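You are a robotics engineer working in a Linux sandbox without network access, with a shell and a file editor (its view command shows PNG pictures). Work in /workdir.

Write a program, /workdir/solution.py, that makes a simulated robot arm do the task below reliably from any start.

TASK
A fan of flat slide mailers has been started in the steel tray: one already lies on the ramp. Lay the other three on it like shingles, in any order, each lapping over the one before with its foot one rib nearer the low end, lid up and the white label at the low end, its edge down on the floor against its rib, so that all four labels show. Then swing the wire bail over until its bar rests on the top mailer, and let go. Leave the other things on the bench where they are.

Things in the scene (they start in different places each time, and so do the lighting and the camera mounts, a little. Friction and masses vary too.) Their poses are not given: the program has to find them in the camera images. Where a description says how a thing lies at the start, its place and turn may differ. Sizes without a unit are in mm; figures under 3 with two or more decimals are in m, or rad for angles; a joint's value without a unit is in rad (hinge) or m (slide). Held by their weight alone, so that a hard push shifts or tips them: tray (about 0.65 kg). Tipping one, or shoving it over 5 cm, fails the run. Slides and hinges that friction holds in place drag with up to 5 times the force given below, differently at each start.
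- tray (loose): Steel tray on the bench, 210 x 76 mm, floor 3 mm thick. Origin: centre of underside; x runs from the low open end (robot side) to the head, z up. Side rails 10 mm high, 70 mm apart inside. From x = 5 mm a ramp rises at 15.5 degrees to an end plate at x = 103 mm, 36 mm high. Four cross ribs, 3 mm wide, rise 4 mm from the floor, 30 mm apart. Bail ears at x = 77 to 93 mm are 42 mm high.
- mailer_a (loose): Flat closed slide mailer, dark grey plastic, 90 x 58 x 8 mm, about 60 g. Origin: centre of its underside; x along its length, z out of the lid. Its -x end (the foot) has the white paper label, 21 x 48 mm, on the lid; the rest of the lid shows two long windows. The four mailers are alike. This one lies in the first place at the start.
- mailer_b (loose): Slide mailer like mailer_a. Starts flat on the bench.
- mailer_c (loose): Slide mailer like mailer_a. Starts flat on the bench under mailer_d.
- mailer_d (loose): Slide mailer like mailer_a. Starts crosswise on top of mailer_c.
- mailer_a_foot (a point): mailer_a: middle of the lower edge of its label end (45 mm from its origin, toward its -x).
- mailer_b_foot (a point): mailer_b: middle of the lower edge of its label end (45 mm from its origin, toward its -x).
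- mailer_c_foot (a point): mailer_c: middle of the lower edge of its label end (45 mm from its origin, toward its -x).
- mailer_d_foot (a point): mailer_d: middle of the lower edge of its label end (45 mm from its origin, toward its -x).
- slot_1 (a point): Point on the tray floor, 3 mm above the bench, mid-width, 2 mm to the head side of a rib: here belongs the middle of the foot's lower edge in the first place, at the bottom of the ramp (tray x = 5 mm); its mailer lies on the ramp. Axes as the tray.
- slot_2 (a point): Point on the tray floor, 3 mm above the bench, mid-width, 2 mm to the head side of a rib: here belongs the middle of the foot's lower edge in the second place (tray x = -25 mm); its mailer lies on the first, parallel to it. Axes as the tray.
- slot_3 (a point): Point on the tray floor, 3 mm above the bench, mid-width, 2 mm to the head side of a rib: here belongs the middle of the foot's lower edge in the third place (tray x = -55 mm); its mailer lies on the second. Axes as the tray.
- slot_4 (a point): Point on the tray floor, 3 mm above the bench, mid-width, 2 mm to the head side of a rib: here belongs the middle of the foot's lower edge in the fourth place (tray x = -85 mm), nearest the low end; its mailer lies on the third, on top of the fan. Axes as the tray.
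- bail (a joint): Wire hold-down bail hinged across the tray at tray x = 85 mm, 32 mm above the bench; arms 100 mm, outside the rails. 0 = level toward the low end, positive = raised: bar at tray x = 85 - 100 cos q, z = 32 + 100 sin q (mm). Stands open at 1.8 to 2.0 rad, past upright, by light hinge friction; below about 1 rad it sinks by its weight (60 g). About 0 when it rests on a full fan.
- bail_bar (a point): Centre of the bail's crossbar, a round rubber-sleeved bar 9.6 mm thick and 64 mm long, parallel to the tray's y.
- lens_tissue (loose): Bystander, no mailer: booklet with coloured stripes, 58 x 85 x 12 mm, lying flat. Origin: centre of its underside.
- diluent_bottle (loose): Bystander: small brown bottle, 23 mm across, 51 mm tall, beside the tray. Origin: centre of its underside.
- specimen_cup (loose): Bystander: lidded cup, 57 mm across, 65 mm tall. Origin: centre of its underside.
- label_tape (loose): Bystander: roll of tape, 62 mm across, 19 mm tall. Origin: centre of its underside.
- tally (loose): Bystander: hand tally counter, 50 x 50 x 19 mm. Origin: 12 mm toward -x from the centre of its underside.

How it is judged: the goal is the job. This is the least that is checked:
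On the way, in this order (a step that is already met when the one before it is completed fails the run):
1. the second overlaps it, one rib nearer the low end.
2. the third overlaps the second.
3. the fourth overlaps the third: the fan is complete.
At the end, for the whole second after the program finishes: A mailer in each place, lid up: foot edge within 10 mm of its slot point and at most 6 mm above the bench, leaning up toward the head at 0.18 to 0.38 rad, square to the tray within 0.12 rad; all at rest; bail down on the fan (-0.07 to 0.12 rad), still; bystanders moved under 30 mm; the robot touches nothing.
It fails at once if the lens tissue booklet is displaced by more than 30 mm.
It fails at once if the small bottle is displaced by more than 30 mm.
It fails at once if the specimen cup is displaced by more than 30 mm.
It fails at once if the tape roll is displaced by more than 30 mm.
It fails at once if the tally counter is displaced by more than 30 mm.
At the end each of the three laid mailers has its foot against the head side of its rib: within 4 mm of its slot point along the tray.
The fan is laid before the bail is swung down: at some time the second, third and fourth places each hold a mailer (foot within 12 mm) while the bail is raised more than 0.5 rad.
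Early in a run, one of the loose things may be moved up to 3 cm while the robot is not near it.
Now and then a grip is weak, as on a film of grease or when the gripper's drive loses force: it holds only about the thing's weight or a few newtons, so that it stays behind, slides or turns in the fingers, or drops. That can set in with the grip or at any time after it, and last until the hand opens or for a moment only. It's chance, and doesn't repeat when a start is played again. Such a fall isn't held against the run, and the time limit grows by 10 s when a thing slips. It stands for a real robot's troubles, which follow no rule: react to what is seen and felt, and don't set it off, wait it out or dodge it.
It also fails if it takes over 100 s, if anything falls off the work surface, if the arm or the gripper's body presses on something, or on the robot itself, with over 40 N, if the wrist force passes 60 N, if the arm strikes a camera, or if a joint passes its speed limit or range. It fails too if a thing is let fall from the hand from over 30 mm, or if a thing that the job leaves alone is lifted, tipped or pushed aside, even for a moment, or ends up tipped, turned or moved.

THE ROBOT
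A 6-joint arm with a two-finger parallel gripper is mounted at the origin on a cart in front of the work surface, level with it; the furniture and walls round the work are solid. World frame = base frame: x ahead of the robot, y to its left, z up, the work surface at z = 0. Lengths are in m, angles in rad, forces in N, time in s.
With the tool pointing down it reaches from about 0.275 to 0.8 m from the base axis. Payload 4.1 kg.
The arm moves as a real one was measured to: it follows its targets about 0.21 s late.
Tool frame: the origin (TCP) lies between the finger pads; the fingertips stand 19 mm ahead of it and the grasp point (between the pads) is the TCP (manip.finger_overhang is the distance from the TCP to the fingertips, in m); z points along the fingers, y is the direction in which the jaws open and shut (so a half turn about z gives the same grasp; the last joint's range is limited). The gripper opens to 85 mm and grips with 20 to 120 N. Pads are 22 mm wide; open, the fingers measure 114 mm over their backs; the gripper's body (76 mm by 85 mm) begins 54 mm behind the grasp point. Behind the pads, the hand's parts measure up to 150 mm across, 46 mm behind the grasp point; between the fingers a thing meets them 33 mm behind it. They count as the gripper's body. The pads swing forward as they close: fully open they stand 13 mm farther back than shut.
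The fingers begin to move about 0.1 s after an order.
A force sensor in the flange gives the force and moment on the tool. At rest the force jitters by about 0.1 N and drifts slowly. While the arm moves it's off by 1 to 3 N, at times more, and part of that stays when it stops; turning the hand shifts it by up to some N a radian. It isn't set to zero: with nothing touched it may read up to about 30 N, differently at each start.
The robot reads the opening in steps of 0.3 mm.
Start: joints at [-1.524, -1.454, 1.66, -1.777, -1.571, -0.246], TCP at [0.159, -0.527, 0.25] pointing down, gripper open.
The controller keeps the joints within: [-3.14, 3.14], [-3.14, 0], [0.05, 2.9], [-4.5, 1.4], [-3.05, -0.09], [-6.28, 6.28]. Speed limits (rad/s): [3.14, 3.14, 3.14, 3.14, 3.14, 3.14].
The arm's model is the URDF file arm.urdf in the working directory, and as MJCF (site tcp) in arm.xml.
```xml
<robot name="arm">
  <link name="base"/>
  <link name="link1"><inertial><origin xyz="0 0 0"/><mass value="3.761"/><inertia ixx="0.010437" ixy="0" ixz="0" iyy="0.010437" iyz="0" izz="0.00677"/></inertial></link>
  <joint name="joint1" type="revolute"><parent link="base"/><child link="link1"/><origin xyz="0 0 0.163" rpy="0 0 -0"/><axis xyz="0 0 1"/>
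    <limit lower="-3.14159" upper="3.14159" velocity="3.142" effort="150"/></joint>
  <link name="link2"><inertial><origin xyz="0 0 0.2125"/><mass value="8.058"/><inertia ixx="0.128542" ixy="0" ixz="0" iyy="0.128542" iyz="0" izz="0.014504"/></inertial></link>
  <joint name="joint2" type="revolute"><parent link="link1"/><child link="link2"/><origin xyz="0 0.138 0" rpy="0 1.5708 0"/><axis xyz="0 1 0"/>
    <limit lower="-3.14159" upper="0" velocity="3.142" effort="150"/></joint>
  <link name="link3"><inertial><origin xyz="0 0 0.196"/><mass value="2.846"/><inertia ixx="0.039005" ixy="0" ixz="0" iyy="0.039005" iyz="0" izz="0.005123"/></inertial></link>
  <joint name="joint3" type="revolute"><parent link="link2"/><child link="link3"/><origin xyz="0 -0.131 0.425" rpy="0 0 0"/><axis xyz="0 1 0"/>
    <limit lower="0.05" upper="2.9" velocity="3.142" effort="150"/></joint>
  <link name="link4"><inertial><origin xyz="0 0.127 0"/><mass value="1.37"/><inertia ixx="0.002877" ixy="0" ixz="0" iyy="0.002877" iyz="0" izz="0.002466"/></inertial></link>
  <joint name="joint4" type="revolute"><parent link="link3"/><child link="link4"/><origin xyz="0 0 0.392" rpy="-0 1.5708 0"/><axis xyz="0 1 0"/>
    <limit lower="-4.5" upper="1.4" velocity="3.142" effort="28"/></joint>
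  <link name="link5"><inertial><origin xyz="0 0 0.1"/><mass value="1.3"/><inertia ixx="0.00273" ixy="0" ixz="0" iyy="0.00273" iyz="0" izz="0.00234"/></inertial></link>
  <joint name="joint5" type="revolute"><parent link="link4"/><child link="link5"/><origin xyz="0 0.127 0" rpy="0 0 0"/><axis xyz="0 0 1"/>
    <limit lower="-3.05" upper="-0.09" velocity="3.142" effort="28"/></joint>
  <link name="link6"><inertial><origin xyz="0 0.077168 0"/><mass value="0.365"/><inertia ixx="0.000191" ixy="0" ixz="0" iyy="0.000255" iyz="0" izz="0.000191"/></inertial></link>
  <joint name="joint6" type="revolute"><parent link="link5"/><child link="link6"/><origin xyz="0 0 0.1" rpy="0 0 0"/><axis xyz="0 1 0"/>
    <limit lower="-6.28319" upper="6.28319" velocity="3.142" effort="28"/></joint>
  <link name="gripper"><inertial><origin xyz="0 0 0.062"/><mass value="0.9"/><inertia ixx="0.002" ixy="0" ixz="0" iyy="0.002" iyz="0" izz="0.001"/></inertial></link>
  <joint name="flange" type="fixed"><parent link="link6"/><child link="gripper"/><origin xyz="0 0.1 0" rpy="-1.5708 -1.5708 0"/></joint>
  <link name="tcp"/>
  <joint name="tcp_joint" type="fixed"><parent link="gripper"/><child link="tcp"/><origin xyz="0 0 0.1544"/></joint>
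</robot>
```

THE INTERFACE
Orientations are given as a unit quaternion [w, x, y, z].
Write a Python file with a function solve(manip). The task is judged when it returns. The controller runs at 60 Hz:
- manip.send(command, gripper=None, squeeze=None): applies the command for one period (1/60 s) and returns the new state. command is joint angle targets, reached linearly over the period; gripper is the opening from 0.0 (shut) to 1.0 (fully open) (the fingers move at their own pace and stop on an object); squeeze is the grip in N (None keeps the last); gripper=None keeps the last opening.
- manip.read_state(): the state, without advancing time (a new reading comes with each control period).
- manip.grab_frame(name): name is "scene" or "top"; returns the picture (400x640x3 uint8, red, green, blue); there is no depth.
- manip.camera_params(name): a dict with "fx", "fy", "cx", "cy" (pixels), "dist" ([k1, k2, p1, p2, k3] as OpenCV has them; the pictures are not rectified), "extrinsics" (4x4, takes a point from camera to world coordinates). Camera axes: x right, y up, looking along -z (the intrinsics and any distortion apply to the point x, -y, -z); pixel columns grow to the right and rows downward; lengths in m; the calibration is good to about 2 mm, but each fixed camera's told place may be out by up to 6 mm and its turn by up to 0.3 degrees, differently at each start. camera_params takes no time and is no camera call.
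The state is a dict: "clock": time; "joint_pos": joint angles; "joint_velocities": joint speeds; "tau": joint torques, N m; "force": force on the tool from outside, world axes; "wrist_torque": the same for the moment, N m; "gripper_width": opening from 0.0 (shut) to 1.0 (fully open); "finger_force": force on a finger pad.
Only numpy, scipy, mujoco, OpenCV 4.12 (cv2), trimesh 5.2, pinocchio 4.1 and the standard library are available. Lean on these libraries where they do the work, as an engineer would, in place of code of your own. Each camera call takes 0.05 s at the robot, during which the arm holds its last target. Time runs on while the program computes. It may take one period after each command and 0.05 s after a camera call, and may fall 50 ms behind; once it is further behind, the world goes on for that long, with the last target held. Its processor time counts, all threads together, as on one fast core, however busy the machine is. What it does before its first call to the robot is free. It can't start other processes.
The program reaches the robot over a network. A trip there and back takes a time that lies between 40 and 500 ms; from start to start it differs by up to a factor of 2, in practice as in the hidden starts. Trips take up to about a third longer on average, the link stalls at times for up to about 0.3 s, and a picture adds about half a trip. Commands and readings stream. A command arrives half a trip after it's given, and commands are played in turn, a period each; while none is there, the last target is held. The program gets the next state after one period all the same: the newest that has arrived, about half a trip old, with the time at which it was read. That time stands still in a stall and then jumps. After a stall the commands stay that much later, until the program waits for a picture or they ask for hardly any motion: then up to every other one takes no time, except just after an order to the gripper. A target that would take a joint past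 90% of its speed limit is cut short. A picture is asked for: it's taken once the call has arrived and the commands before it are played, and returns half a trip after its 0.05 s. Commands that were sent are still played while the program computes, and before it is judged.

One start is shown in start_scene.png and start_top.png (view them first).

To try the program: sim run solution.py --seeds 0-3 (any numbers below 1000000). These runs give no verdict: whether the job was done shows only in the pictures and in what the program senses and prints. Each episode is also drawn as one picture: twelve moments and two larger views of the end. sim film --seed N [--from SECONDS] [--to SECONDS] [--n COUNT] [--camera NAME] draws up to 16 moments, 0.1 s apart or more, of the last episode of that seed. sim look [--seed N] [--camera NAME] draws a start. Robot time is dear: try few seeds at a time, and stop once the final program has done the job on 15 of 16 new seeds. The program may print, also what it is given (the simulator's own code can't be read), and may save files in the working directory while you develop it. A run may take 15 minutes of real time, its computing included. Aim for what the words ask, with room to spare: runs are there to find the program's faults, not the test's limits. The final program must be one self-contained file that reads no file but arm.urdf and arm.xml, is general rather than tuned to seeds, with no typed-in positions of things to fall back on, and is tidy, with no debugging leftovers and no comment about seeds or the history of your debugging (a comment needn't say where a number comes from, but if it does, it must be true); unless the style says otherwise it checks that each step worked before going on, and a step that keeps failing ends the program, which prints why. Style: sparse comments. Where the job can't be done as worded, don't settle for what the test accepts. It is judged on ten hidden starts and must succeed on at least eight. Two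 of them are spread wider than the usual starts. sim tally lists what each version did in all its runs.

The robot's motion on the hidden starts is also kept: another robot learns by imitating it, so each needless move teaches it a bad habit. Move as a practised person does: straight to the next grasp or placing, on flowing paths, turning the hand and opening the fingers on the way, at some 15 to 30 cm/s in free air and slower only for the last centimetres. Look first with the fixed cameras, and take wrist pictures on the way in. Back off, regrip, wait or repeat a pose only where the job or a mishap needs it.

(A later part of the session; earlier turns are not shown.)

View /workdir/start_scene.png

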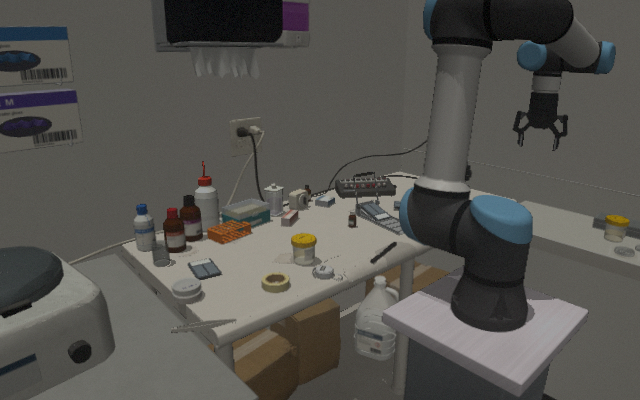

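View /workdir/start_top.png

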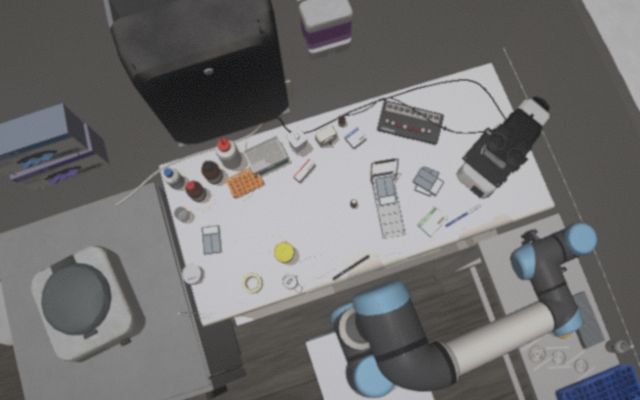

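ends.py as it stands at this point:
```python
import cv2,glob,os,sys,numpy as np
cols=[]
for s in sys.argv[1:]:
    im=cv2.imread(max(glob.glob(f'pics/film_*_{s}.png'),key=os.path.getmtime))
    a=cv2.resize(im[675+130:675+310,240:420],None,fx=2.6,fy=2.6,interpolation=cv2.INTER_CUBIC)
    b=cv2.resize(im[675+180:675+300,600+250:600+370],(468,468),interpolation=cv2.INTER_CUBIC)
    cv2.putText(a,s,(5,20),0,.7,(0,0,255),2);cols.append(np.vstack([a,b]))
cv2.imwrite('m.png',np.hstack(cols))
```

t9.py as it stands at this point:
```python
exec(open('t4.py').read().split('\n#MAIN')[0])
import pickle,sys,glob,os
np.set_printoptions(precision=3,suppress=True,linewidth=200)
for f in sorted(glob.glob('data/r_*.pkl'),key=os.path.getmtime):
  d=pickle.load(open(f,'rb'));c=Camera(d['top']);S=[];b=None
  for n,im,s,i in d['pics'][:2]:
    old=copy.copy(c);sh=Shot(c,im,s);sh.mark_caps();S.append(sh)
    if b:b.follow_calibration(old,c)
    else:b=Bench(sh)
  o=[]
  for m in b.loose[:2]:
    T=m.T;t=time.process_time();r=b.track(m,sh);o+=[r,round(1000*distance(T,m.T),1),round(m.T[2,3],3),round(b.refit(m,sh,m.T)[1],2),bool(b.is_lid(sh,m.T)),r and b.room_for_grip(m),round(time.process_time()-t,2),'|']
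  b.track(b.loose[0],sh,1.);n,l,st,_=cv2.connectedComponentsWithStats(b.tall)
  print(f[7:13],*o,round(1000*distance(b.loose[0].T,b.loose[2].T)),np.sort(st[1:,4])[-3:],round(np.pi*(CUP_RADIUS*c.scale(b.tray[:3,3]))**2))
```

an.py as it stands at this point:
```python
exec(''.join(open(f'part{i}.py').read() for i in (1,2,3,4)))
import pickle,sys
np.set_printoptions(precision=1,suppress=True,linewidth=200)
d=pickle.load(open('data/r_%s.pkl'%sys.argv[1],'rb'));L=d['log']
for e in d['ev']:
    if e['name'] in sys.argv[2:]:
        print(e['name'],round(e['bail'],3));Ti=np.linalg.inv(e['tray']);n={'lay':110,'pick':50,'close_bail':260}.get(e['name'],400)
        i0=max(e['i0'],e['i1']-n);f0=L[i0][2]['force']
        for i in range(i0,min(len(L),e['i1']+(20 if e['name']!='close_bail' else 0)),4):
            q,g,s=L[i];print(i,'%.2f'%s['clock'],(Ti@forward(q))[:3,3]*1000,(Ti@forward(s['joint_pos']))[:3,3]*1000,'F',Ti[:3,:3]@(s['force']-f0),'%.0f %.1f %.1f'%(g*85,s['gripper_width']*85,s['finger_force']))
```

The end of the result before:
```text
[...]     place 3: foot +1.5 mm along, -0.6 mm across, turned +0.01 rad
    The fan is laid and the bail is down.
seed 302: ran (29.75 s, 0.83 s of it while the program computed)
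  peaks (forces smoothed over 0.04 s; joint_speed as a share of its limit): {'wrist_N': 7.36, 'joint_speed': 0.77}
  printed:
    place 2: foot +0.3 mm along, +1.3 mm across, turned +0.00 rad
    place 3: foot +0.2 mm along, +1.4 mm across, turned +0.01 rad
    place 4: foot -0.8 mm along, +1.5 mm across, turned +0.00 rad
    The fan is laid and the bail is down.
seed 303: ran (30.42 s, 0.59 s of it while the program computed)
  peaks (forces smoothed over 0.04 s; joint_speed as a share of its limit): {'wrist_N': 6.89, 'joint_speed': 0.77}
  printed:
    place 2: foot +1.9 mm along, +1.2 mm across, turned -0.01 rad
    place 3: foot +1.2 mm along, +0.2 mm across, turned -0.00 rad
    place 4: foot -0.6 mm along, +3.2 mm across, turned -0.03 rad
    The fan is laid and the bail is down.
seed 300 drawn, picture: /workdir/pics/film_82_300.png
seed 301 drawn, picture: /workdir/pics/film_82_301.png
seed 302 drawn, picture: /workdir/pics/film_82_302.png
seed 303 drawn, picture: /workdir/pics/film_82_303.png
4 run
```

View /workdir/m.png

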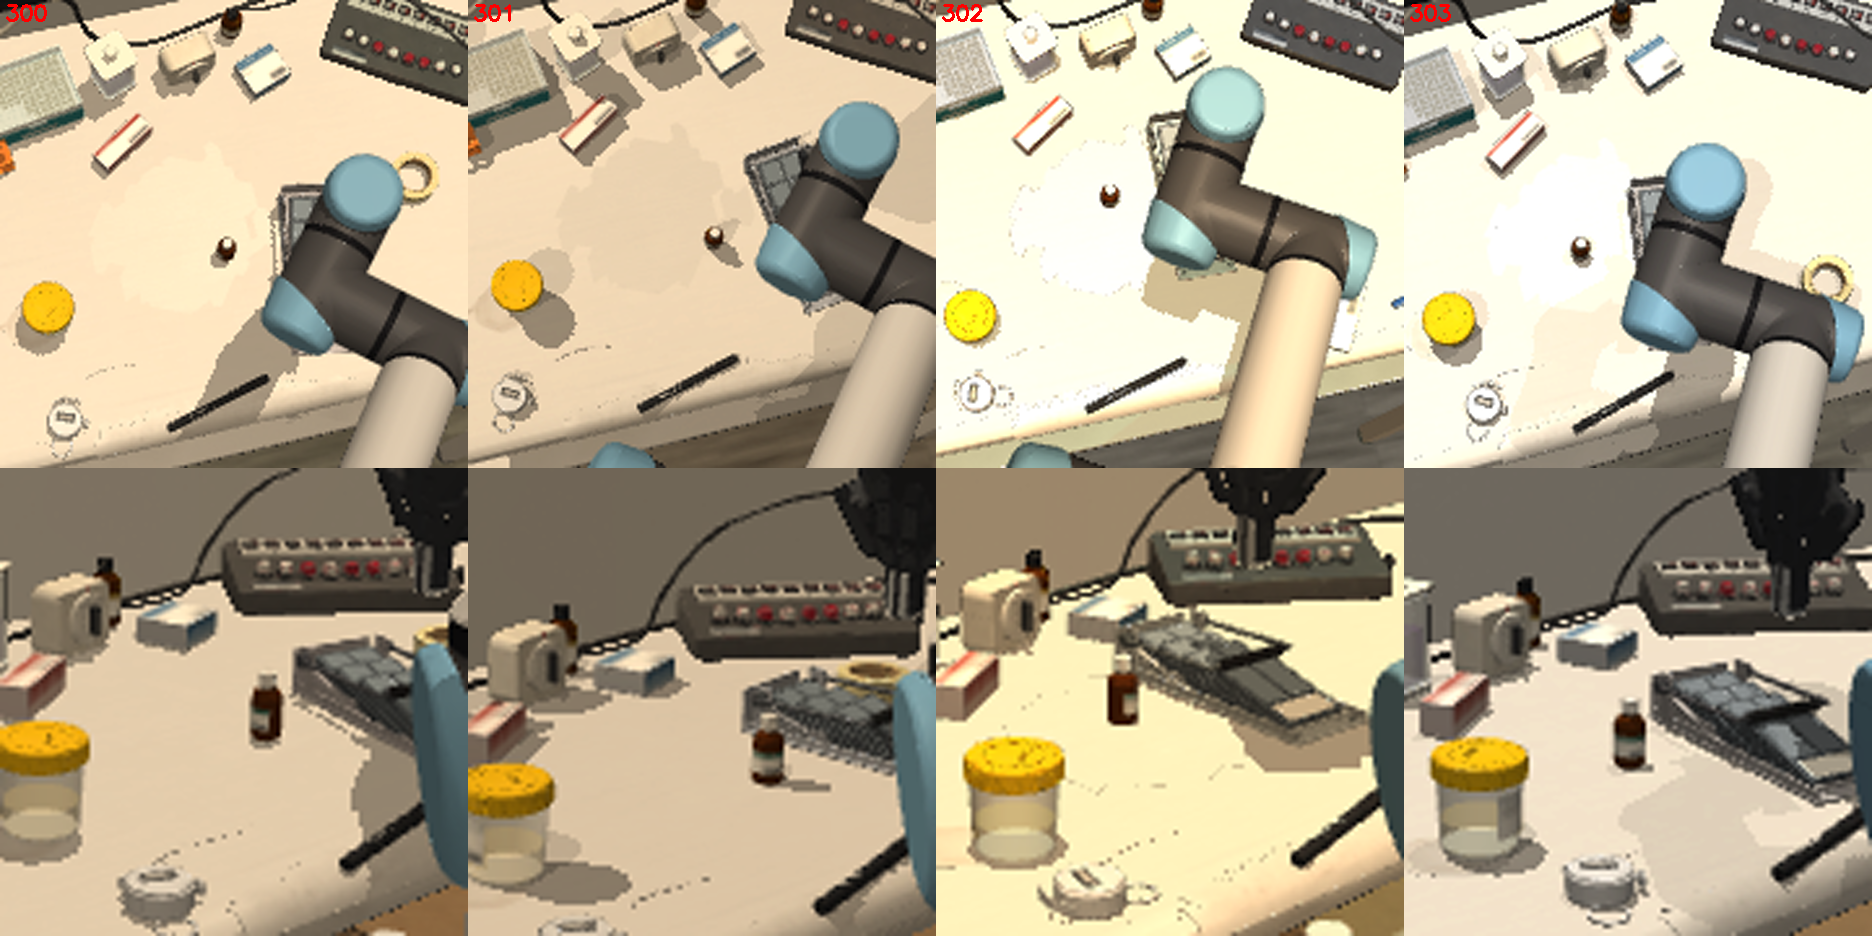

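```bash
cd /workdir && sim run solution.py --seeds 304-307; python3 ends.py 304 305 306 307
```

View /workdir/m.png

```text
seed 304: ran (32.15 s, 0.71 s of it while the program computed)
  peaks (forces smoothed over 0.04 s; joint_speed as a share of its limit): {'wrist_N': 7.91, 'joint_speed': 0.79}
  printed:
    place 2: foot +1.3 mm along, +0.9 mm across, turned +0.01 rad
    place 3: foot +1.2 mm along, +0.1 mm across, turned +0.01 rad
    place 4: foot -1.4 mm along, +2.1 mm across, turned -0.01 rad
    The fan is laid and the bail is down.
seed 305: ran (30.47 s, 0.6 s of it while the program computed)
  peaks (forces smoothed over 0.04 s; joint_speed as a share of its limit): {'wrist_N': 7.42, 'joint_speed': 0.72}
  printed:
    the mailer slipped out of the fingers
    place 2: foot +2.8 mm along, +1.7 mm across, turned -0.01 rad
    place 3: foot +0.9 mm along, +0.5 mm across, turned -0.00 rad
    place 4: foot -0.3 mm along, +0.8 mm across, turned -0.00 rad
    The fan is laid and the bail is down.
seed 306: ran (31.72 s, 0.76 s of it while the program computed)
  peaks (forces smoothed over 0.04 s; joint_speed as a share of its limit): {'wrist_N': 8.77, 'joint_speed': 0.8}
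  printed:
    place 2: foot +1.4 mm along, +1.3 mm across, turned +0.01 rad
    place 3: foot +1.1 mm along, +0.8 mm across, turned +0.00 rad
    The fan is laid and the bail is down.
seed 307: ran (39.87 s, 0.92 s of it while the program computed)
  peaks (forces smoothed over 0.04 s; joint_speed as a share of its limit): {'wrist_N': 8.27, 'joint_speed': 0.88}
  printed:
    place 2: foot +1.8 mm along, +1.3 mm across, turned +0.00 rad
    place 3: foot -3.2 mm along, +1.7 mm across, turned -0.00 rad
    place 4: foot -2.1 mm along, +2.2 mm across, turned -0.01 rad
    The fan is laid and the bail is down.
seed 304 drawn, picture: /workdir/pics/film_86_304.png
seed 305 drawn, picture: /workdir/pics/film_86_305.png
seed 306 drawn, picture: /workdir/pics/film_86_306.png
seed 307 drawn, picture: /workdir/pics/film_86_307.png
4 run
```

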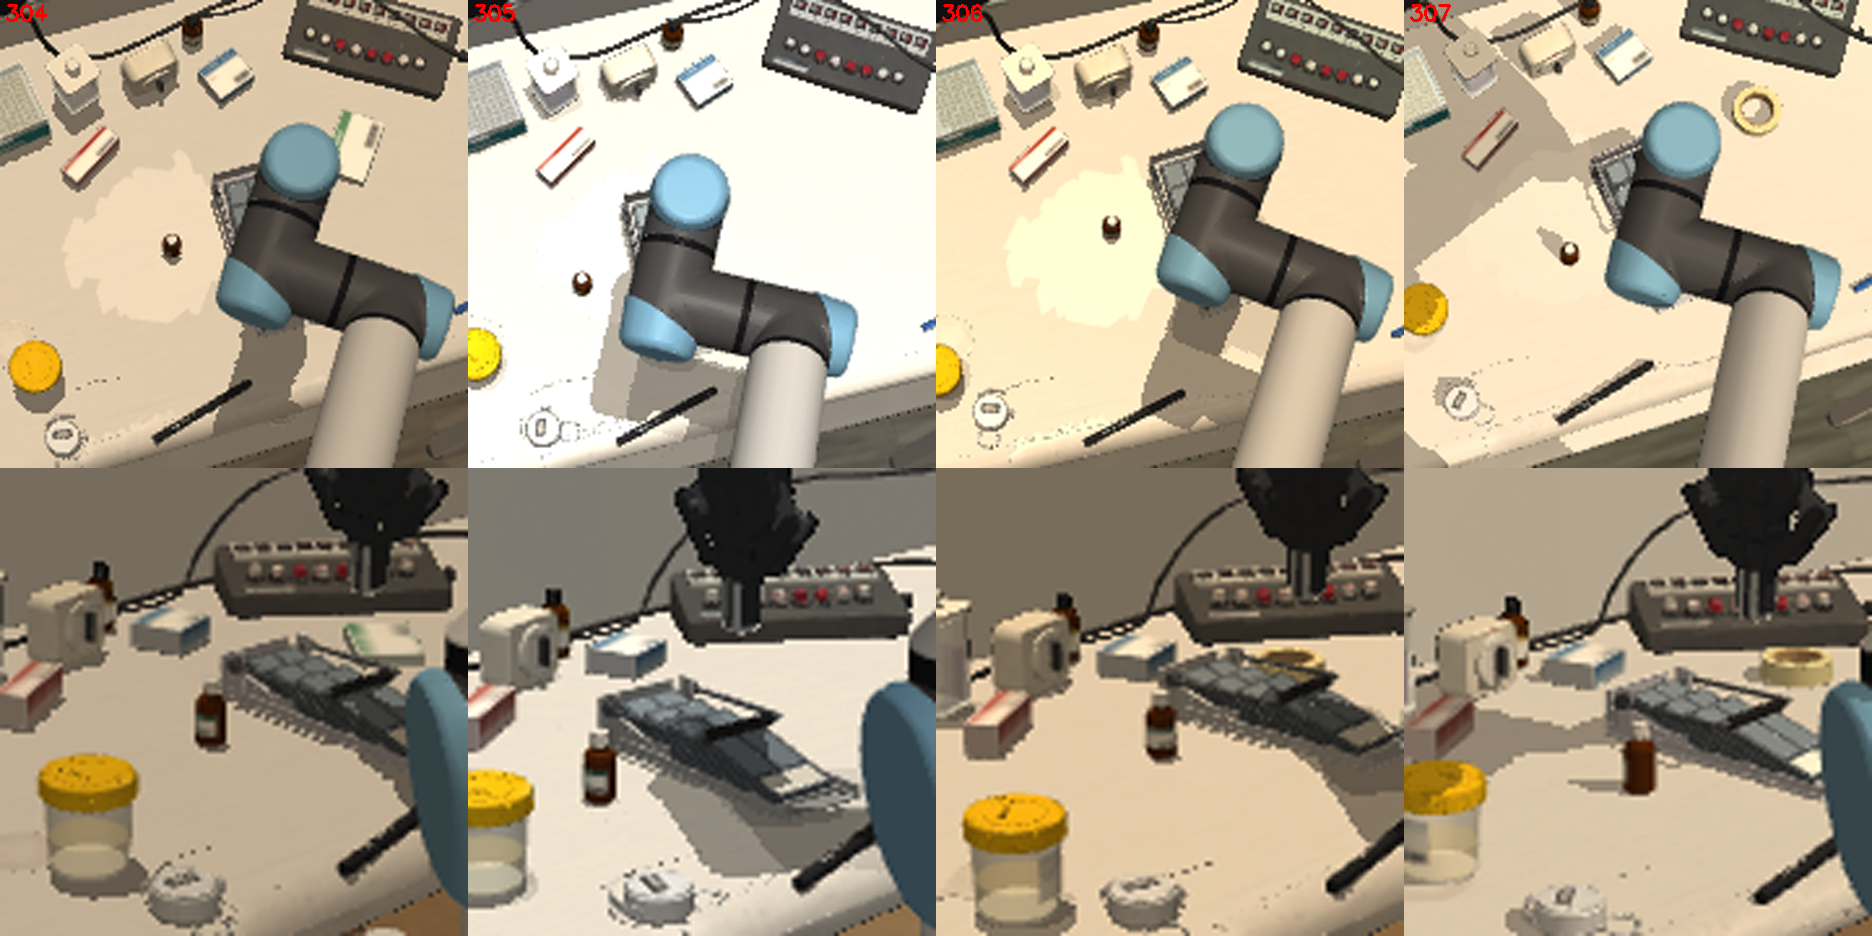

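```bash
cd /workdir && cat solution.py wrap.py > dev.py; sim run dev.py --seeds 307 | tee o.txt; id=$(grep -o 'log [0-9]*' o.txt | cut -d' ' -f2); cat > t9.py <<E
import pickle,numpy as np
exec(open('solution.py').read())
np.set_printoptions(precision=1,suppress=True,linewidth=200)
d=pickle.load(open('data/r_$id.pkl','rb'));L=d['log'];T0=d['ev'][1]['tray'];Ti=np.linalg.inv(T0)
for e in d['ev']:print(e['name'],(Ti@e['tray'])[:2,3]*1000)
for e in [e for e in d['ev'] if e['name']=='lay']:
  print();P=[(Ti@forward(L[i][0]))[:3,3] for i in range(e['i0'],e['i1'])]
  j=e['i0']+next(i for i,p in enumerate(P) if i>40 and p[2]<.036);f0=L[j][2]['force']
  for i in range(j,min(e['i1'],j+330),8):
    q,g,s=L[i];print(i,'%.2f'%s['clock'],(Ti@forward(q))[:3,3]*1000,(Ti@forward(s['joint_pos']))[:3,3]*1000,'F',Ti[:3,:3]@(s['force']-f0),'%.0f %.1f %.1f'%(g*85,s['gripper_width']*85,s['finger_force']))
E
OMP_NUM_THREADS=1 python3 t9.py
```

```text
seed 307: ran (40.54 s, 0.82 s of it while the program computed)
  peaks (forces smoothed over 0.04 s; joint_speed as a share of its limit): {'wrist_N': 8.28, 'joint_speed': 0.88}
  printed:
      [find 0.2-4.2]
      [pick 4.2-6.0]
    place 2: foot +1.7 mm along, +1.3 mm across, turned +0.00 rad
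      [lay 6.0-12.4]
      [pick 12.4-15.4]
    place 3: foot -2.9 mm along, +2.1 mm across, turned -0.01 rad
      [lay 15.4-22.3]
      [find 22.3-23.5]
      [pick 23.5-25.4]
    place 4: foot -2.2 mm along, +1.8 mm across, turned -0.01 rad
      [lay 25.4-31.7]
      [swing 33.9-36.1]
      [press_home 36.1-38.3]
    The fan is laid and the bail is down.
    log 138980
seed 307 drawn, picture: /workdir/pics/film_87_307.png
1 run
find [-0.3 -0.6]
review_fan [-0. -0.]
pick [-0. -0.]
review_fan [-1.6 -0.6]
lay [-1.6 -0.6]
review_fan [-1.5 -0.1]
pick [-1.5 -0.1]
review_fan [-2.3 -0.5]
lay [-2.3 -0.5]
find [-2.1 -0.6]
review_fan [-2.6 -0.7]
pick [-2.6 -0.7]
review_fan [-3.5 -0.5]
lay [-3.5 -0.5]
straddle_bar [-3.5 -0.5]
review_fan [-2.6 -0.2]
swing [-2.6 -0.2]
press_home [-2.6 -0.2]

420 8.14 [21.4  0.  35.5] [22.3 12.8 91.5] F [0. 0. 0.] 53 57.0 22.1
428 8.14 [20.6  0.  32.8] [22.3 12.8 91.5] F [0. 0. 0.] 53 57.0 22.1
436 8.44 [17.3  0.  31.9] [21.4  0.8 47.1] F [-1.1  0.2 -1.9] 53 57.0 22.1
444 8.57 [13.3  0.  30.9] [21.5  0.2 41.5] F [-0.7  0.4 -0.9] 53 57.0 22.1
452 8.70 [11.4  0.  30.6] [21.2  0.1 36.4] F [-0.7  0.8 -1. ] 53 57.0 22.1
460 8.83 [11.2  0.  30.6] [19.7  0.1 33.5] F [-0.4  0.9 -1. ] 53 57.0 22.1
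468 8.97 [11.2 -0.  30.6] [16.5  0.  31.9] F [-0.2  0.3 -0.7] 53 57.0 22.1
476 9.10 [11.2 -0.  30.6] [13.6  0.  31.1] F [-0.5  0.9 -1.4] 53 57.0 22.1
484 9.24 [11.2 -0.  30.6] [11.9  0.  30.7] F [ 0.1  0.7 -1.1] 53 57.0 22.1
492 9.37 [10.9  0.  30.6] [11.4  0.  30.6] F [-0.1  0.8 -1.3] 53 57.0 22.1
500 9.51 [ 9.7  0.  30.6] [11.2  0.  30.6] F [-0.   1.2 -1.1] 53 57.0 22.1
508 9.64 [ 9.7 -0.  30.6] [10.6  0.  30.6] F [-0.1  0.7 -1.3] 53 57.0 22.1
516 9.77 [ 9.7  0.  30.6] [10.   0.  30.6] F [-0.1  0.9 -1. ] 53 57.0 22.1
524 9.90 [ 8.3  0.  30.6] [ 9.8  0.  30.6] F [-0.4  1.1 -1.2] 53 57.0 22.1
532 10.03 [ 8.2  0.  30.6] [ 9.4  0.  30.6] F [-0.1  0.8 -1.2] 53 57.0 22.1
540 10.17 [ 8.2 -0.  30.6] [ 8.6  0.  30.6] F [-0.2  0.8 -1.4] 53 57.0 22.1
548 10.31 [ 7.3  0.  30.6] [ 8.3  0.  30.6] F [-0.1  0.7 -1. ] 53 57.0 22.1
556 10.43 [ 6.7 -0.  30.6] [ 8.2  0.  30.6] F [ 1.4  0.8 -0.9] 53 57.0 22.0
564 10.57 [ 6.7 -0.  30.6] [ 7.5  0.  30.7] F [ 0.7  0.7 -1.1] 53 57.0 22.0
572 10.70 [ 6.7 -0.  30.6] [ 7.   0.  30.7] F [ 0.8  0.5 -1.3] 68 57.0 22.0
580 10.83 [ 6.7 -0.  30.6] [ 6.9  0.  30.7] F [ 0.9  0.6 -1.3] 68 57.0 22.0
588 10.96 [ 6.7  0.  35.5] [ 6.8  0.  30.6] F [-0.6  0.6 -0.9] 68 67.8 0.0
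596 11.10 [ 6.7 -0.  56.9] [ 6.7  0.  31. ] F [-0.3  0.5 -1.4] 68 67.8 0.0
604 11.23 [ 1.8 -2.3 75.3] [ 6.6  0.1 37.9] F [ 0.1  0.8 -2.3] 80 67.8 0.0
612 11.38 [-18.3 -11.8  83.4] [ 6.1 -0.5 55.7] F [-0.3  1.1 -0.5] 80 71.3 0.0
620 11.51 [-51.  -27.2  94.3] [-0.9 -4.  70.8] F [ 0.1  0.9 -0.7] 80 79.9 0.0
628 11.63 [-81.1 -41.3 104.3] [-18.5 -12.6  81. ] F [ 0.1  1.4 -0.4] 80 79.9 0.0
636 11.78 [-96.1 -48.3 109.3] [-47.2 -26.6  92.1] F [-1.6  0.6  1.2] 80 79.9 0.0
644 11.89 [-98.2 -49.3 110. ] [-70.3 -37.5 100.3] F [-1.3  0.5  0.4] 80 79.9 0.0
652 12.03 [-98.2 -49.3 110. ] [-88.5 -45.5 106.7] F [-2.2  0.6 -0.4] 80 79.9 0.0
660 12.17 [-98.2 -49.3 110. ] [-95.2 -48.2 109. ] F [-2.1  1.   0.5] 80 79.9 0.0

1001 18.29 [-10.2  -0.2  36. ] [-8.9  7.1 88.7] F [0. 0. 0.] 53 57.0 21.6
1009 18.43 [-11.   -0.2  32.8] [-9.5  1.6 64.1] F [-0.3  0.5 -0.8] 53 57.0 21.6
1017 18.56 [-14.3  -0.2  31.9] [-10.1   0.3  44.2] F [-0.3  1.3 -1.8] 53 57.0 21.6
1025 18.69 [-18.3  -0.3  30.9] [-11.3  -0.   36. ] F [ 0.9  1.  -2. ] 53 57.0 21.6
1033 18.82 [-20.2  -0.3  30.6] [-14.   -0.1  32.8] F [ 0.3  0.9 -1.8] 53 57.0 21.6
1041 18.96 [-20.4  -0.3  30.6] [-17.3  -0.2  31.4] F [-0.1  1.  -1.1] 53 57.0 21.6
1049 19.09 [-20.4  -0.3  30.6] [-19.3  -0.3  30.9] F [ 0.   0.7 -0.9] 53 57.0 21.6
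1057 19.21 [-20.4  -0.3  30.6] [-20.   -0.3  30.7] F [ 0.   0.5 -0.3] 53 57.0 21.6
1065 19.36 [-21.5  -0.3  30.6] [-20.3  -0.3  30.6] F [ 0.   1.1 -0.4] 53 57.0 21.6
1073 19.49 [-21.9  -0.3  30.6] [-20.5  -0.3  30.6] F [ 0.3  0.8 -0.8] 53 57.0 21.6
1081 19.62 [-21.9  -0.3  30.6] [-21.3  -0.2  30.5] F [ 0.6  0.7 -1.6] 53 57.0 21.6
1089 19.76 [-22.4  -0.3  30.6] [-21.7  -0.2  30.5] F [ 0.1  0.8 -1.7] 53 57.0 21.6
1097 19.90 [-23.4  -0.3  30.6] [-21.9  -0.2  30.5] F [ 0.6  0.7 -1.5] 53 57.0 21.6
1105 20.02 [-23.4  -0.3  30.6] [-22.5  -0.2  30.5] F [ 0.2  0.9 -1.8] 53 57.0 21.6
1113 20.17 [-23.4  -0.3  30.6] [-23.1  -0.3  30.5] F [ 0.2  1.1 -1.6] 53 57.0 21.6
1121 20.29 [-24.8  -0.3  30.6] [-23.3  -0.3  30.5] F [ 0.2  0.8 -1.4] 53 57.0 21.6
1129 20.43 [-24.9  -0.3  30.6] [-23.7  -0.3  30.5] F [ 0.1  1.  -1.5] 53 57.0 21.6
1137 20.57 [-24.9  -0.3  30.6] [-24.4  -0.3  30.6] F [ 1.6  0.9 -1.5] 53 57.0 21.5
1145 20.68 [-24.9  -0.3  30.6] [-24.7  -0.3  30.6] F [ 1.6  1.1 -1.3] 68 57.0 21.5
1153 20.82 [-24.9  -0.3  30.8] [-24.8  -0.3  30.6] F [ 0.   0.8 -0.7] 68 61.8 0.0
1161 20.96 [-24.9  -0.3  42.2] [-24.9  -0.3  30.6] F [ 0.2  0.7 -0.8] 68 67.8 0.0
1169 21.09 [-25.5  -0.4  65.3] [-25.   -0.2  32. ] F [ 0.4  1.5 -1.5] 68 67.8 0.0
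1177 21.23 [-36.3  -2.2  78.5] [-24.9  -0.3  42.4] F [-0.3  0.2 -2.3] 80 67.8 0.0
1185 21.36 [-64.6  -7.   87.2] [-26.5  -0.9  60. ] F [ 0.8  0.1 -1.5] 80 75.8 0.0
1193 21.48 [-101.4  -13.3   98.5] [-36.1  -2.6  73. ] F [ 0.9  1.2 -1.6] 80 79.9 0.0
1201 21.62 [-128.6  -17.9  106.9] [-61.3  -7.3  84.5] F [ 0.7  2.  -1.8] 80 79.9 0.0
1209 21.76 [-138.3  -19.5  109.9] [-92.5 -12.9  95.2] F [-1.5  0.1 -2.1] 80 79.9 0.0
1217 21.89 [-138.7  -19.6  110. ] [-118.4  -17.1  103.6] F [-1.2  1.2 -1.3] 80 79.9 0.0
1225 22.02 [-138.7  -19.6  110. ] [-131.9  -18.9  108. ] F [-0.9  0.9 -0.9] 80 79.9 0.0

1525 27.63 [-41.3  -0.9  35.6] [-42.8  -6.2  70.5] F [0. 0. 0.] 53 57.0 21.6
1533 27.77 [-42.1  -1.   32.8] [-41.5  -2.8  56.2] F [ 0.8 -0.7 -1.8] 53 57.0 21.6
1541 27.91 [-45.4  -1.   31.9] [-41.5  -1.4  41.1] F [ 0.5 -0.4 -1.9] 53 57.0 21.6
1549 28.04 [-49.4  -1.   30.9] [-42.6  -1.1  35.1] F [ 0.3  0.1 -1.5] 53 57.0 21.6
1557 28.18 [-51.3  -1.   30.6] [-45.3  -1.   32.6] F [ 0.5  0.  -1.1] 53 57.0 21.6
1565 28.31 [-51.4  -1.   30.6] [-48.5  -1.   31.3] F [ 0.4 -0.4 -1.6] 53 57.0 21.6
1573 28.44 [-51.4  -1.   30.6] [-50.5  -1.   30.8] F [ 0.2 -0.2 -1.8] 53 57.0 21.6
1581 28.57 [-51.5  -1.   30.6] [-51.1  -1.   30.6] F [ 0.8  0.4 -1.6] 53 57.0 21.6
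1589 28.71 [-52.9  -1.   30.6] [-51.4  -1.   30.6] F [ 0.7  0.2 -1.6] 53 57.0 21.6
1597 28.83 [-52.9  -1.   30.6] [-51.7  -1.   30.6] F [ 1.   0.1 -1.3] 53 57.0 21.6
1605 28.97 [-52.9  -1.   30.6] [-52.5  -1.   30.6] F [ 1.  -0.3 -2. ] 53 57.0 21.6
1613 29.10 [-53.9  -1.   30.6] [-52.8  -1.   30.6] F [ 1.   0.1 -1.7] 53 57.0 21.6
1621 29.23 [-54.4  -1.   30.6] [-53.   -1.   30.6] F [ 1.1 -0.4 -1.7] 53 57.0 21.6
1629 29.30 [-54.4  -1.   30.6] [-53.4  -1.   30.6] F [ 1.   0.2 -1.4] 53 57.0 21.6
1637 29.50 [-54.5  -1.   30.6] [-54.2  -1.   30.6] F [ 0.9  0.2 -1.7] 53 57.0 21.6
1645 29.64 [-55.9  -1.1  30.6] [-54.4  -1.   30.6] F [ 0.8  0.  -2. ] 53 57.0 21.6
1653 29.77 [-55.9  -1.1  30.6] [-54.6  -1.   30.6] F [ 2.   0.2 -1.8] 53 57.0 21.6
1661 29.90 [-55.9  -1.1  30.6] [-55.3  -1.1  30.7] F [ 2.1 -0.  -1.5] 53 57.0 21.6
1669 30.03 [-55.9  -1.1  30.6] [-55.7  -1.1  30.7] F [ 2.  -0.3 -1.7] 68 57.0 21.6
1677 30.18 [-55.9  -1.1  30.6] [-55.8  -1.1  30.7] F [ 0.6 -0.1 -1.2] 68 58.3 0.0
1685 30.31 [-55.9  -1.1  37.4] [-55.9  -1.1  30.6] F [ 0.8 -0.1 -1.1] 68 67.8 0.0
1693 30.43 [-56.   -1.1  59.8] [-56.   -1.   31.2] F [ 0.8 -0.1 -1.7] 68 67.8 0.0
1701 30.57 [-63.   -2.3  76.5] [-56.   -1.   39.6] F [ 0.6 -0.  -2.3] 80 67.8 0.0
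1709 30.64 [-87.1  -6.3  84.6] [-56.   -1.2  48.7] F [ 0.9  0.5 -1.8] 80 67.8 0.0
1717 30.84 [-123.5  -12.5   95.8] [-63.1  -2.7  71.2] F [ 1.2  0.5 -1.5] 80 79.9 0.0
1725 30.96 [-154.5  -17.8  105.3] [-67.9  -3.3  76.7] F [ 1.4 -0.6 -1.1] 80 79.9 0.0
1733 31.09 [-168.5  -20.1  109.6] [-82.7  -5.9  82.3] F [ 1.  -0.5 -1.6] 80 79.9 0.0
1741 31.23 [-169.9  -20.4  110. ] [-110.7  -11.2   91.4] F [ 0.4 -0.9 -0.2] 80 79.9 0.0
1749 31.37 [-169.9  -20.4  110. ] [-141.4  -16.6  101.1] F [-0.8  0.4 -0.4] 80 79.9 0.0
1757 31.50 [-169.9  -20.4  110. ] [-159.4  -19.2  106.8] F [-0.3 -0.6  0.1] 80 79.9 0.0
```

```bash
cd /workdir && sim run solution.py --seeds 308-311; python3 ends.py 308 309 310 311
```

View /workdir/m.png

```text
seed 308: ran (30.88 s, 0.7 s of it while the program computed)
  peaks (forces smoothed over 0.04 s; joint_speed as a share of its limit): {'wrist_N': 6.87, 'joint_speed': 0.78}
  printed:
    place 2: foot +1.4 mm along, +0.2 mm across, turned -0.00 rad
    place 3: foot +1.1 mm along, +0.5 mm across, turned -0.00 rad
    place 4: foot -0.6 mm along, +0.8 mm across, turned -0.00 rad
    The fan is laid and the bail is down.
seed 309: ran (26.67 s, 0.78 s of it while the program computed)
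  peaks (forces smoothed over 0.04 s; joint_speed as a share of its limit): {'wrist_N': 8.82, 'joint_speed': 0.77}
  printed:
    place 2: foot +2.6 mm along, +0.7 mm across, turned +0.02 rad
    place 3: foot +0.1 mm along, +0.3 mm across, turned +0.00 rad
    place 4: foot -0.4 mm along, -0.5 mm across, turned +0.03 rad
    The fan is laid and the bail is down.
seed 310: ran (28.27 s, 0.71 s of it while the program computed)
  peaks (forces smoothed over 0.04 s; joint_speed as a share of its limit): {'wrist_N': 7.91, 'joint_speed': 0.79}
  printed:
    place 2: foot +1.3 mm along, +2.7 mm across, turned +0.00 rad
    place 3: foot +2.2 mm along, +0.9 mm across, turned +0.00 rad
    place 4: foot -0.5 mm along, +0.7 mm across, turned -0.00 rad
    The fan is laid and the bail is down.
seed 311: ran (30.25 s, 0.96 s of it while the program computed)
  peaks (forces smoothed over 0.04 s; joint_speed as a share of its limit): {'wrist_N': 8.57, 'joint_speed': 0.82}
  printed:
    place 2: foot +1.4 mm along, -0.2 mm across, turned +0.01 rad
    place 3: foot +0.3 mm along, +2.4 mm across, turned +0.01 rad
    The fan is laid and the bail is down.
seed 308 drawn, picture: /workdir/pics/film_91_308.png
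seed 309 drawn, picture: /workdir/pics/film_91_309.png
seed 310 drawn, picture: /workdir/pics/film_91_310.png
seed 311 drawn, picture: /workdir/pics/film_91_311.png
4 run
```

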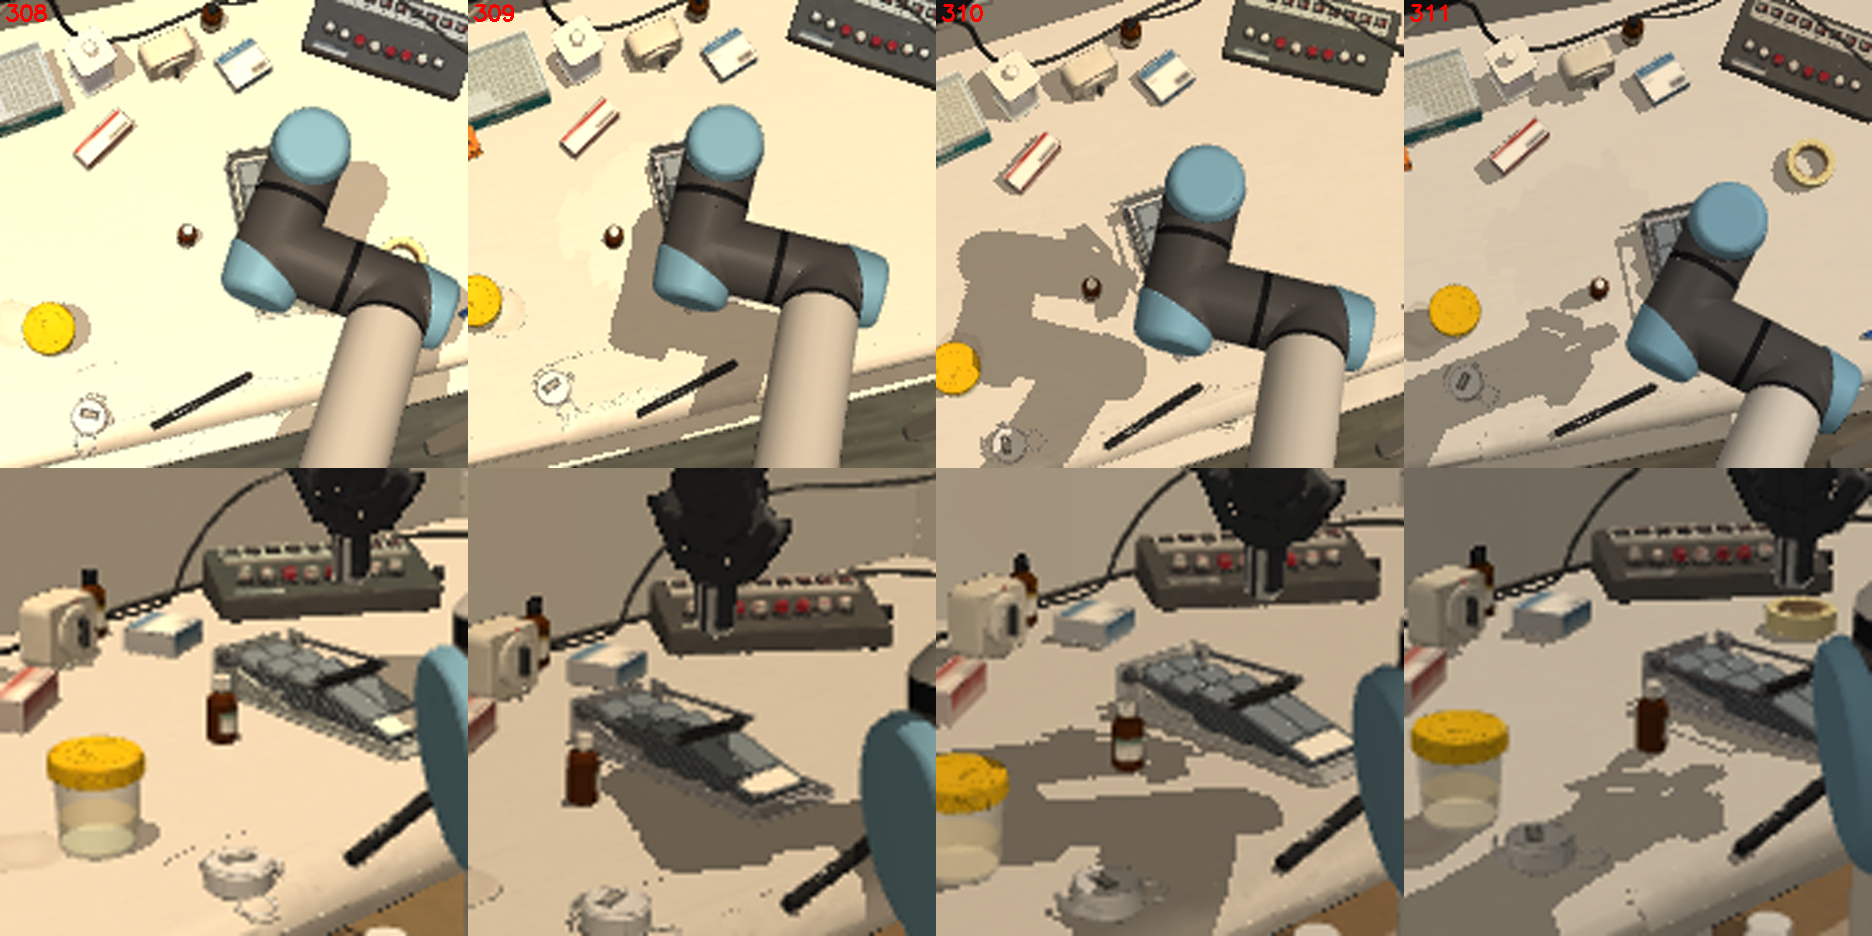

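```bash
cd /workdir && sim run solution.py --seeds 312-315; python3 ends.py 312 313 314 315; sim tally | tail -14; md5sum solution.py; grep -n "open(\|seed\|debug\|TODO" solution.py; awk 'length>120' solution.py
```

View /workdir/m.png

```text
seed 312: ran (33.75 s, 0.74 s of it while the program computed)
  peaks (forces smoothed over 0.04 s; joint_speed as a share of its limit): {'wrist_N': 7.94, 'joint_speed': 0.73}
  printed:
    place 2: foot +2.0 mm along, +2.9 mm across, turned -0.01 rad
    place 3: foot +1.7 mm along, +0.3 mm across, turned +0.01 rad
    the mailer slipped out of the fingers
    place 4: foot -0.1 mm along, +2.8 mm across, turned -0.02 rad
    The fan is laid and the bail is down.
seed 313: ran (31.22 s, 0.79 s of it while the program computed)
  peaks (forces smoothed over 0.04 s; joint_speed as a share of its limit): {'wrist_N': 7.15, 'joint_speed': 0.76}
  printed:
    place 2: foot +2.2 mm along, -0.2 mm across, turned -0.01 rad
    place 3: foot +0.4 mm along, +0.1 mm across, turned -0.01 rad
    place 4: foot -0.8 mm along, +1.1 mm across, turned -0.01 rad
    The fan is laid and the bail is down.
seed 314: ran (33.96 s, 0.85 s of it while the program computed)
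  peaks (forces smoothed over 0.04 s; joint_speed as a share of its limit): {'wrist_N': 6.98, 'joint_speed': 0.77}
  printed:
    place 2: foot +1.8 mm along, +0.4 mm across, turned -0.00 rad
    place 3: foot +1.7 mm along, +0.6 mm across, turned -0.01 rad
    the mailer slipped out of the fingers
    place 4: foot +0.1 mm along, +0.6 mm across, turned +0.00 rad
    The fan is laid and the bail is down.
seed 315: ran (31.73 s, 0.71 s of it while the program computed)
  peaks (forces smoothed over 0.04 s; joint_speed as a share of its limit): {'wrist_N': 7.59, 'joint_speed': 0.79}
  printed:
    place 2: foot +1.0 mm along, +1.3 mm across, turned +0.01 rad
    place 3: foot +0.8 mm along, +1.0 mm across, turned +0.00 rad
    place 4: foot -1.2 mm along, +1.8 mm across, turned -0.00 rad
    The fan is laid and the bail is down.
seed 312 drawn, picture: /workdir/pics/film_95_312.png
seed 313 drawn, picture: /workdir/pics/film_95_313.png
seed 314 drawn, picture: /workdir/pics/film_95_314.png
seed 315 drawn, picture: /workdir/pics/film_95_315.png
4 run
versions 1-13: 53 runs
version 14, dev2.py: 3 runs, on seeds 12-14; peak wrist force 70 N, highest fall 47 mm, largest shift of a thing to be left alone 2 mm
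version 15, dev2.py: 2 runs, on seeds 14-15; peak wrist force 65 N, highest fall 33 mm, largest shift of a thing to be left alone 8 mm
version 16, solution.py: 8 runs, on seeds 100-107; peak wrist force 74 N, highest fall 0 mm, largest shift of a thing to be left alone 2 mm
version 17, dev.py: 1 runs, on seeds 105; peak wrist force 7 N, highest fall 0 mm, largest shift of a thing to be left alone 0 mm
version 18, dev.py: 1 runs, on seeds 106; peak wrist force 11 N, highest fall 0 mm, largest shift of a thing to be left alone 0 mm
version 19, dev2.py: 1 runs, on seeds 12; peak wrist force 7 N, highest fall 0 mm, largest shift of a thing to be left alone 0 mm
version 20, dev2.py: 2 runs, on seeds 13-14; peak wrist force 68 N, highest fall 28 mm, largest shift of a thing to be left alone 12 mm
version 21, dev2.py: 1 runs, on seeds 14; peak wrist force 12 N, highest fall 27 mm, largest shift of a thing to be left alone 11 mm
version 22, solution.py: 4 runs, on seeds 200-203; peak wrist force 44 N, highest fall 0 mm, largest shift of a thing to be left alone 0 mm
version 23, dev.py: 1 runs, on seeds 203; peak wrist force 44 N, highest fall 0 mm, largest shift of a thing to be left alone 0 mm
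version 24, solution.py as it stands: 17 runs, on seeds 203,300-315; peak wrist force 9 N, highest fall 0 mm, largest shift of a thing to be left alone 0 mm
version 25, dev.py: 1 runs, on seeds 307; peak wrist force 8 N, highest fall 0 mm, largest shift of a thing to be left alone 0 mm
5f353d4282cb7cee8afeb5e7b774c7ec  solution.py
```

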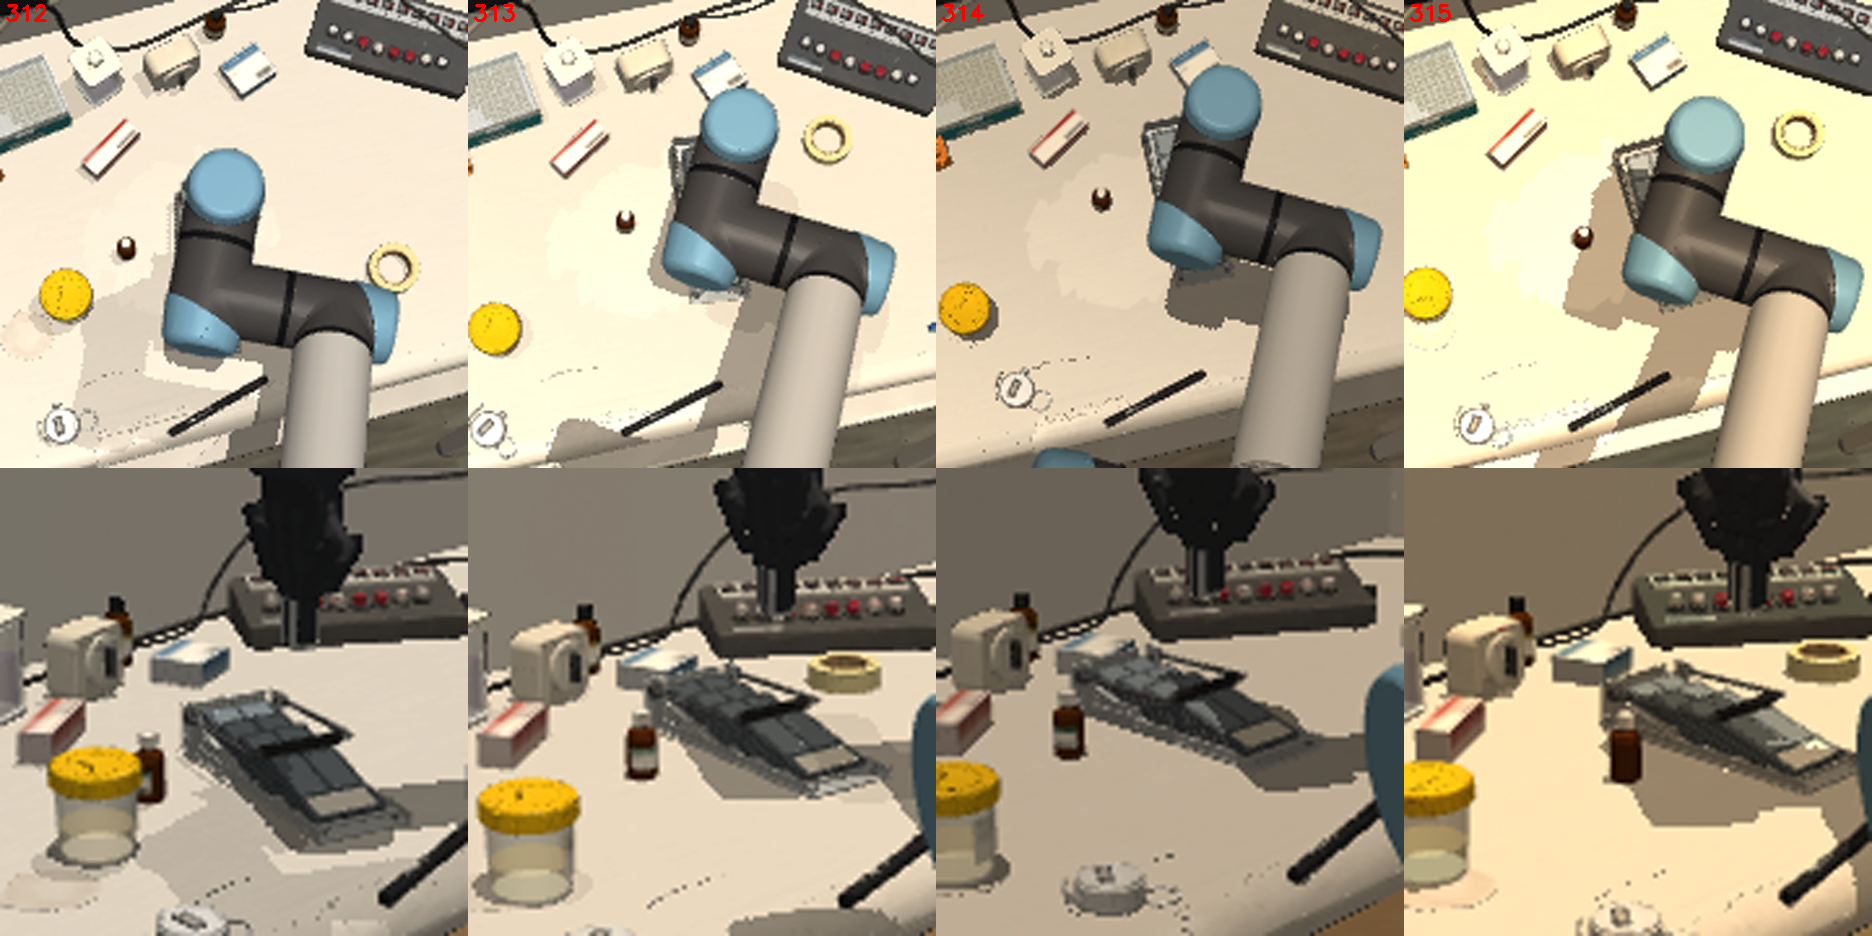

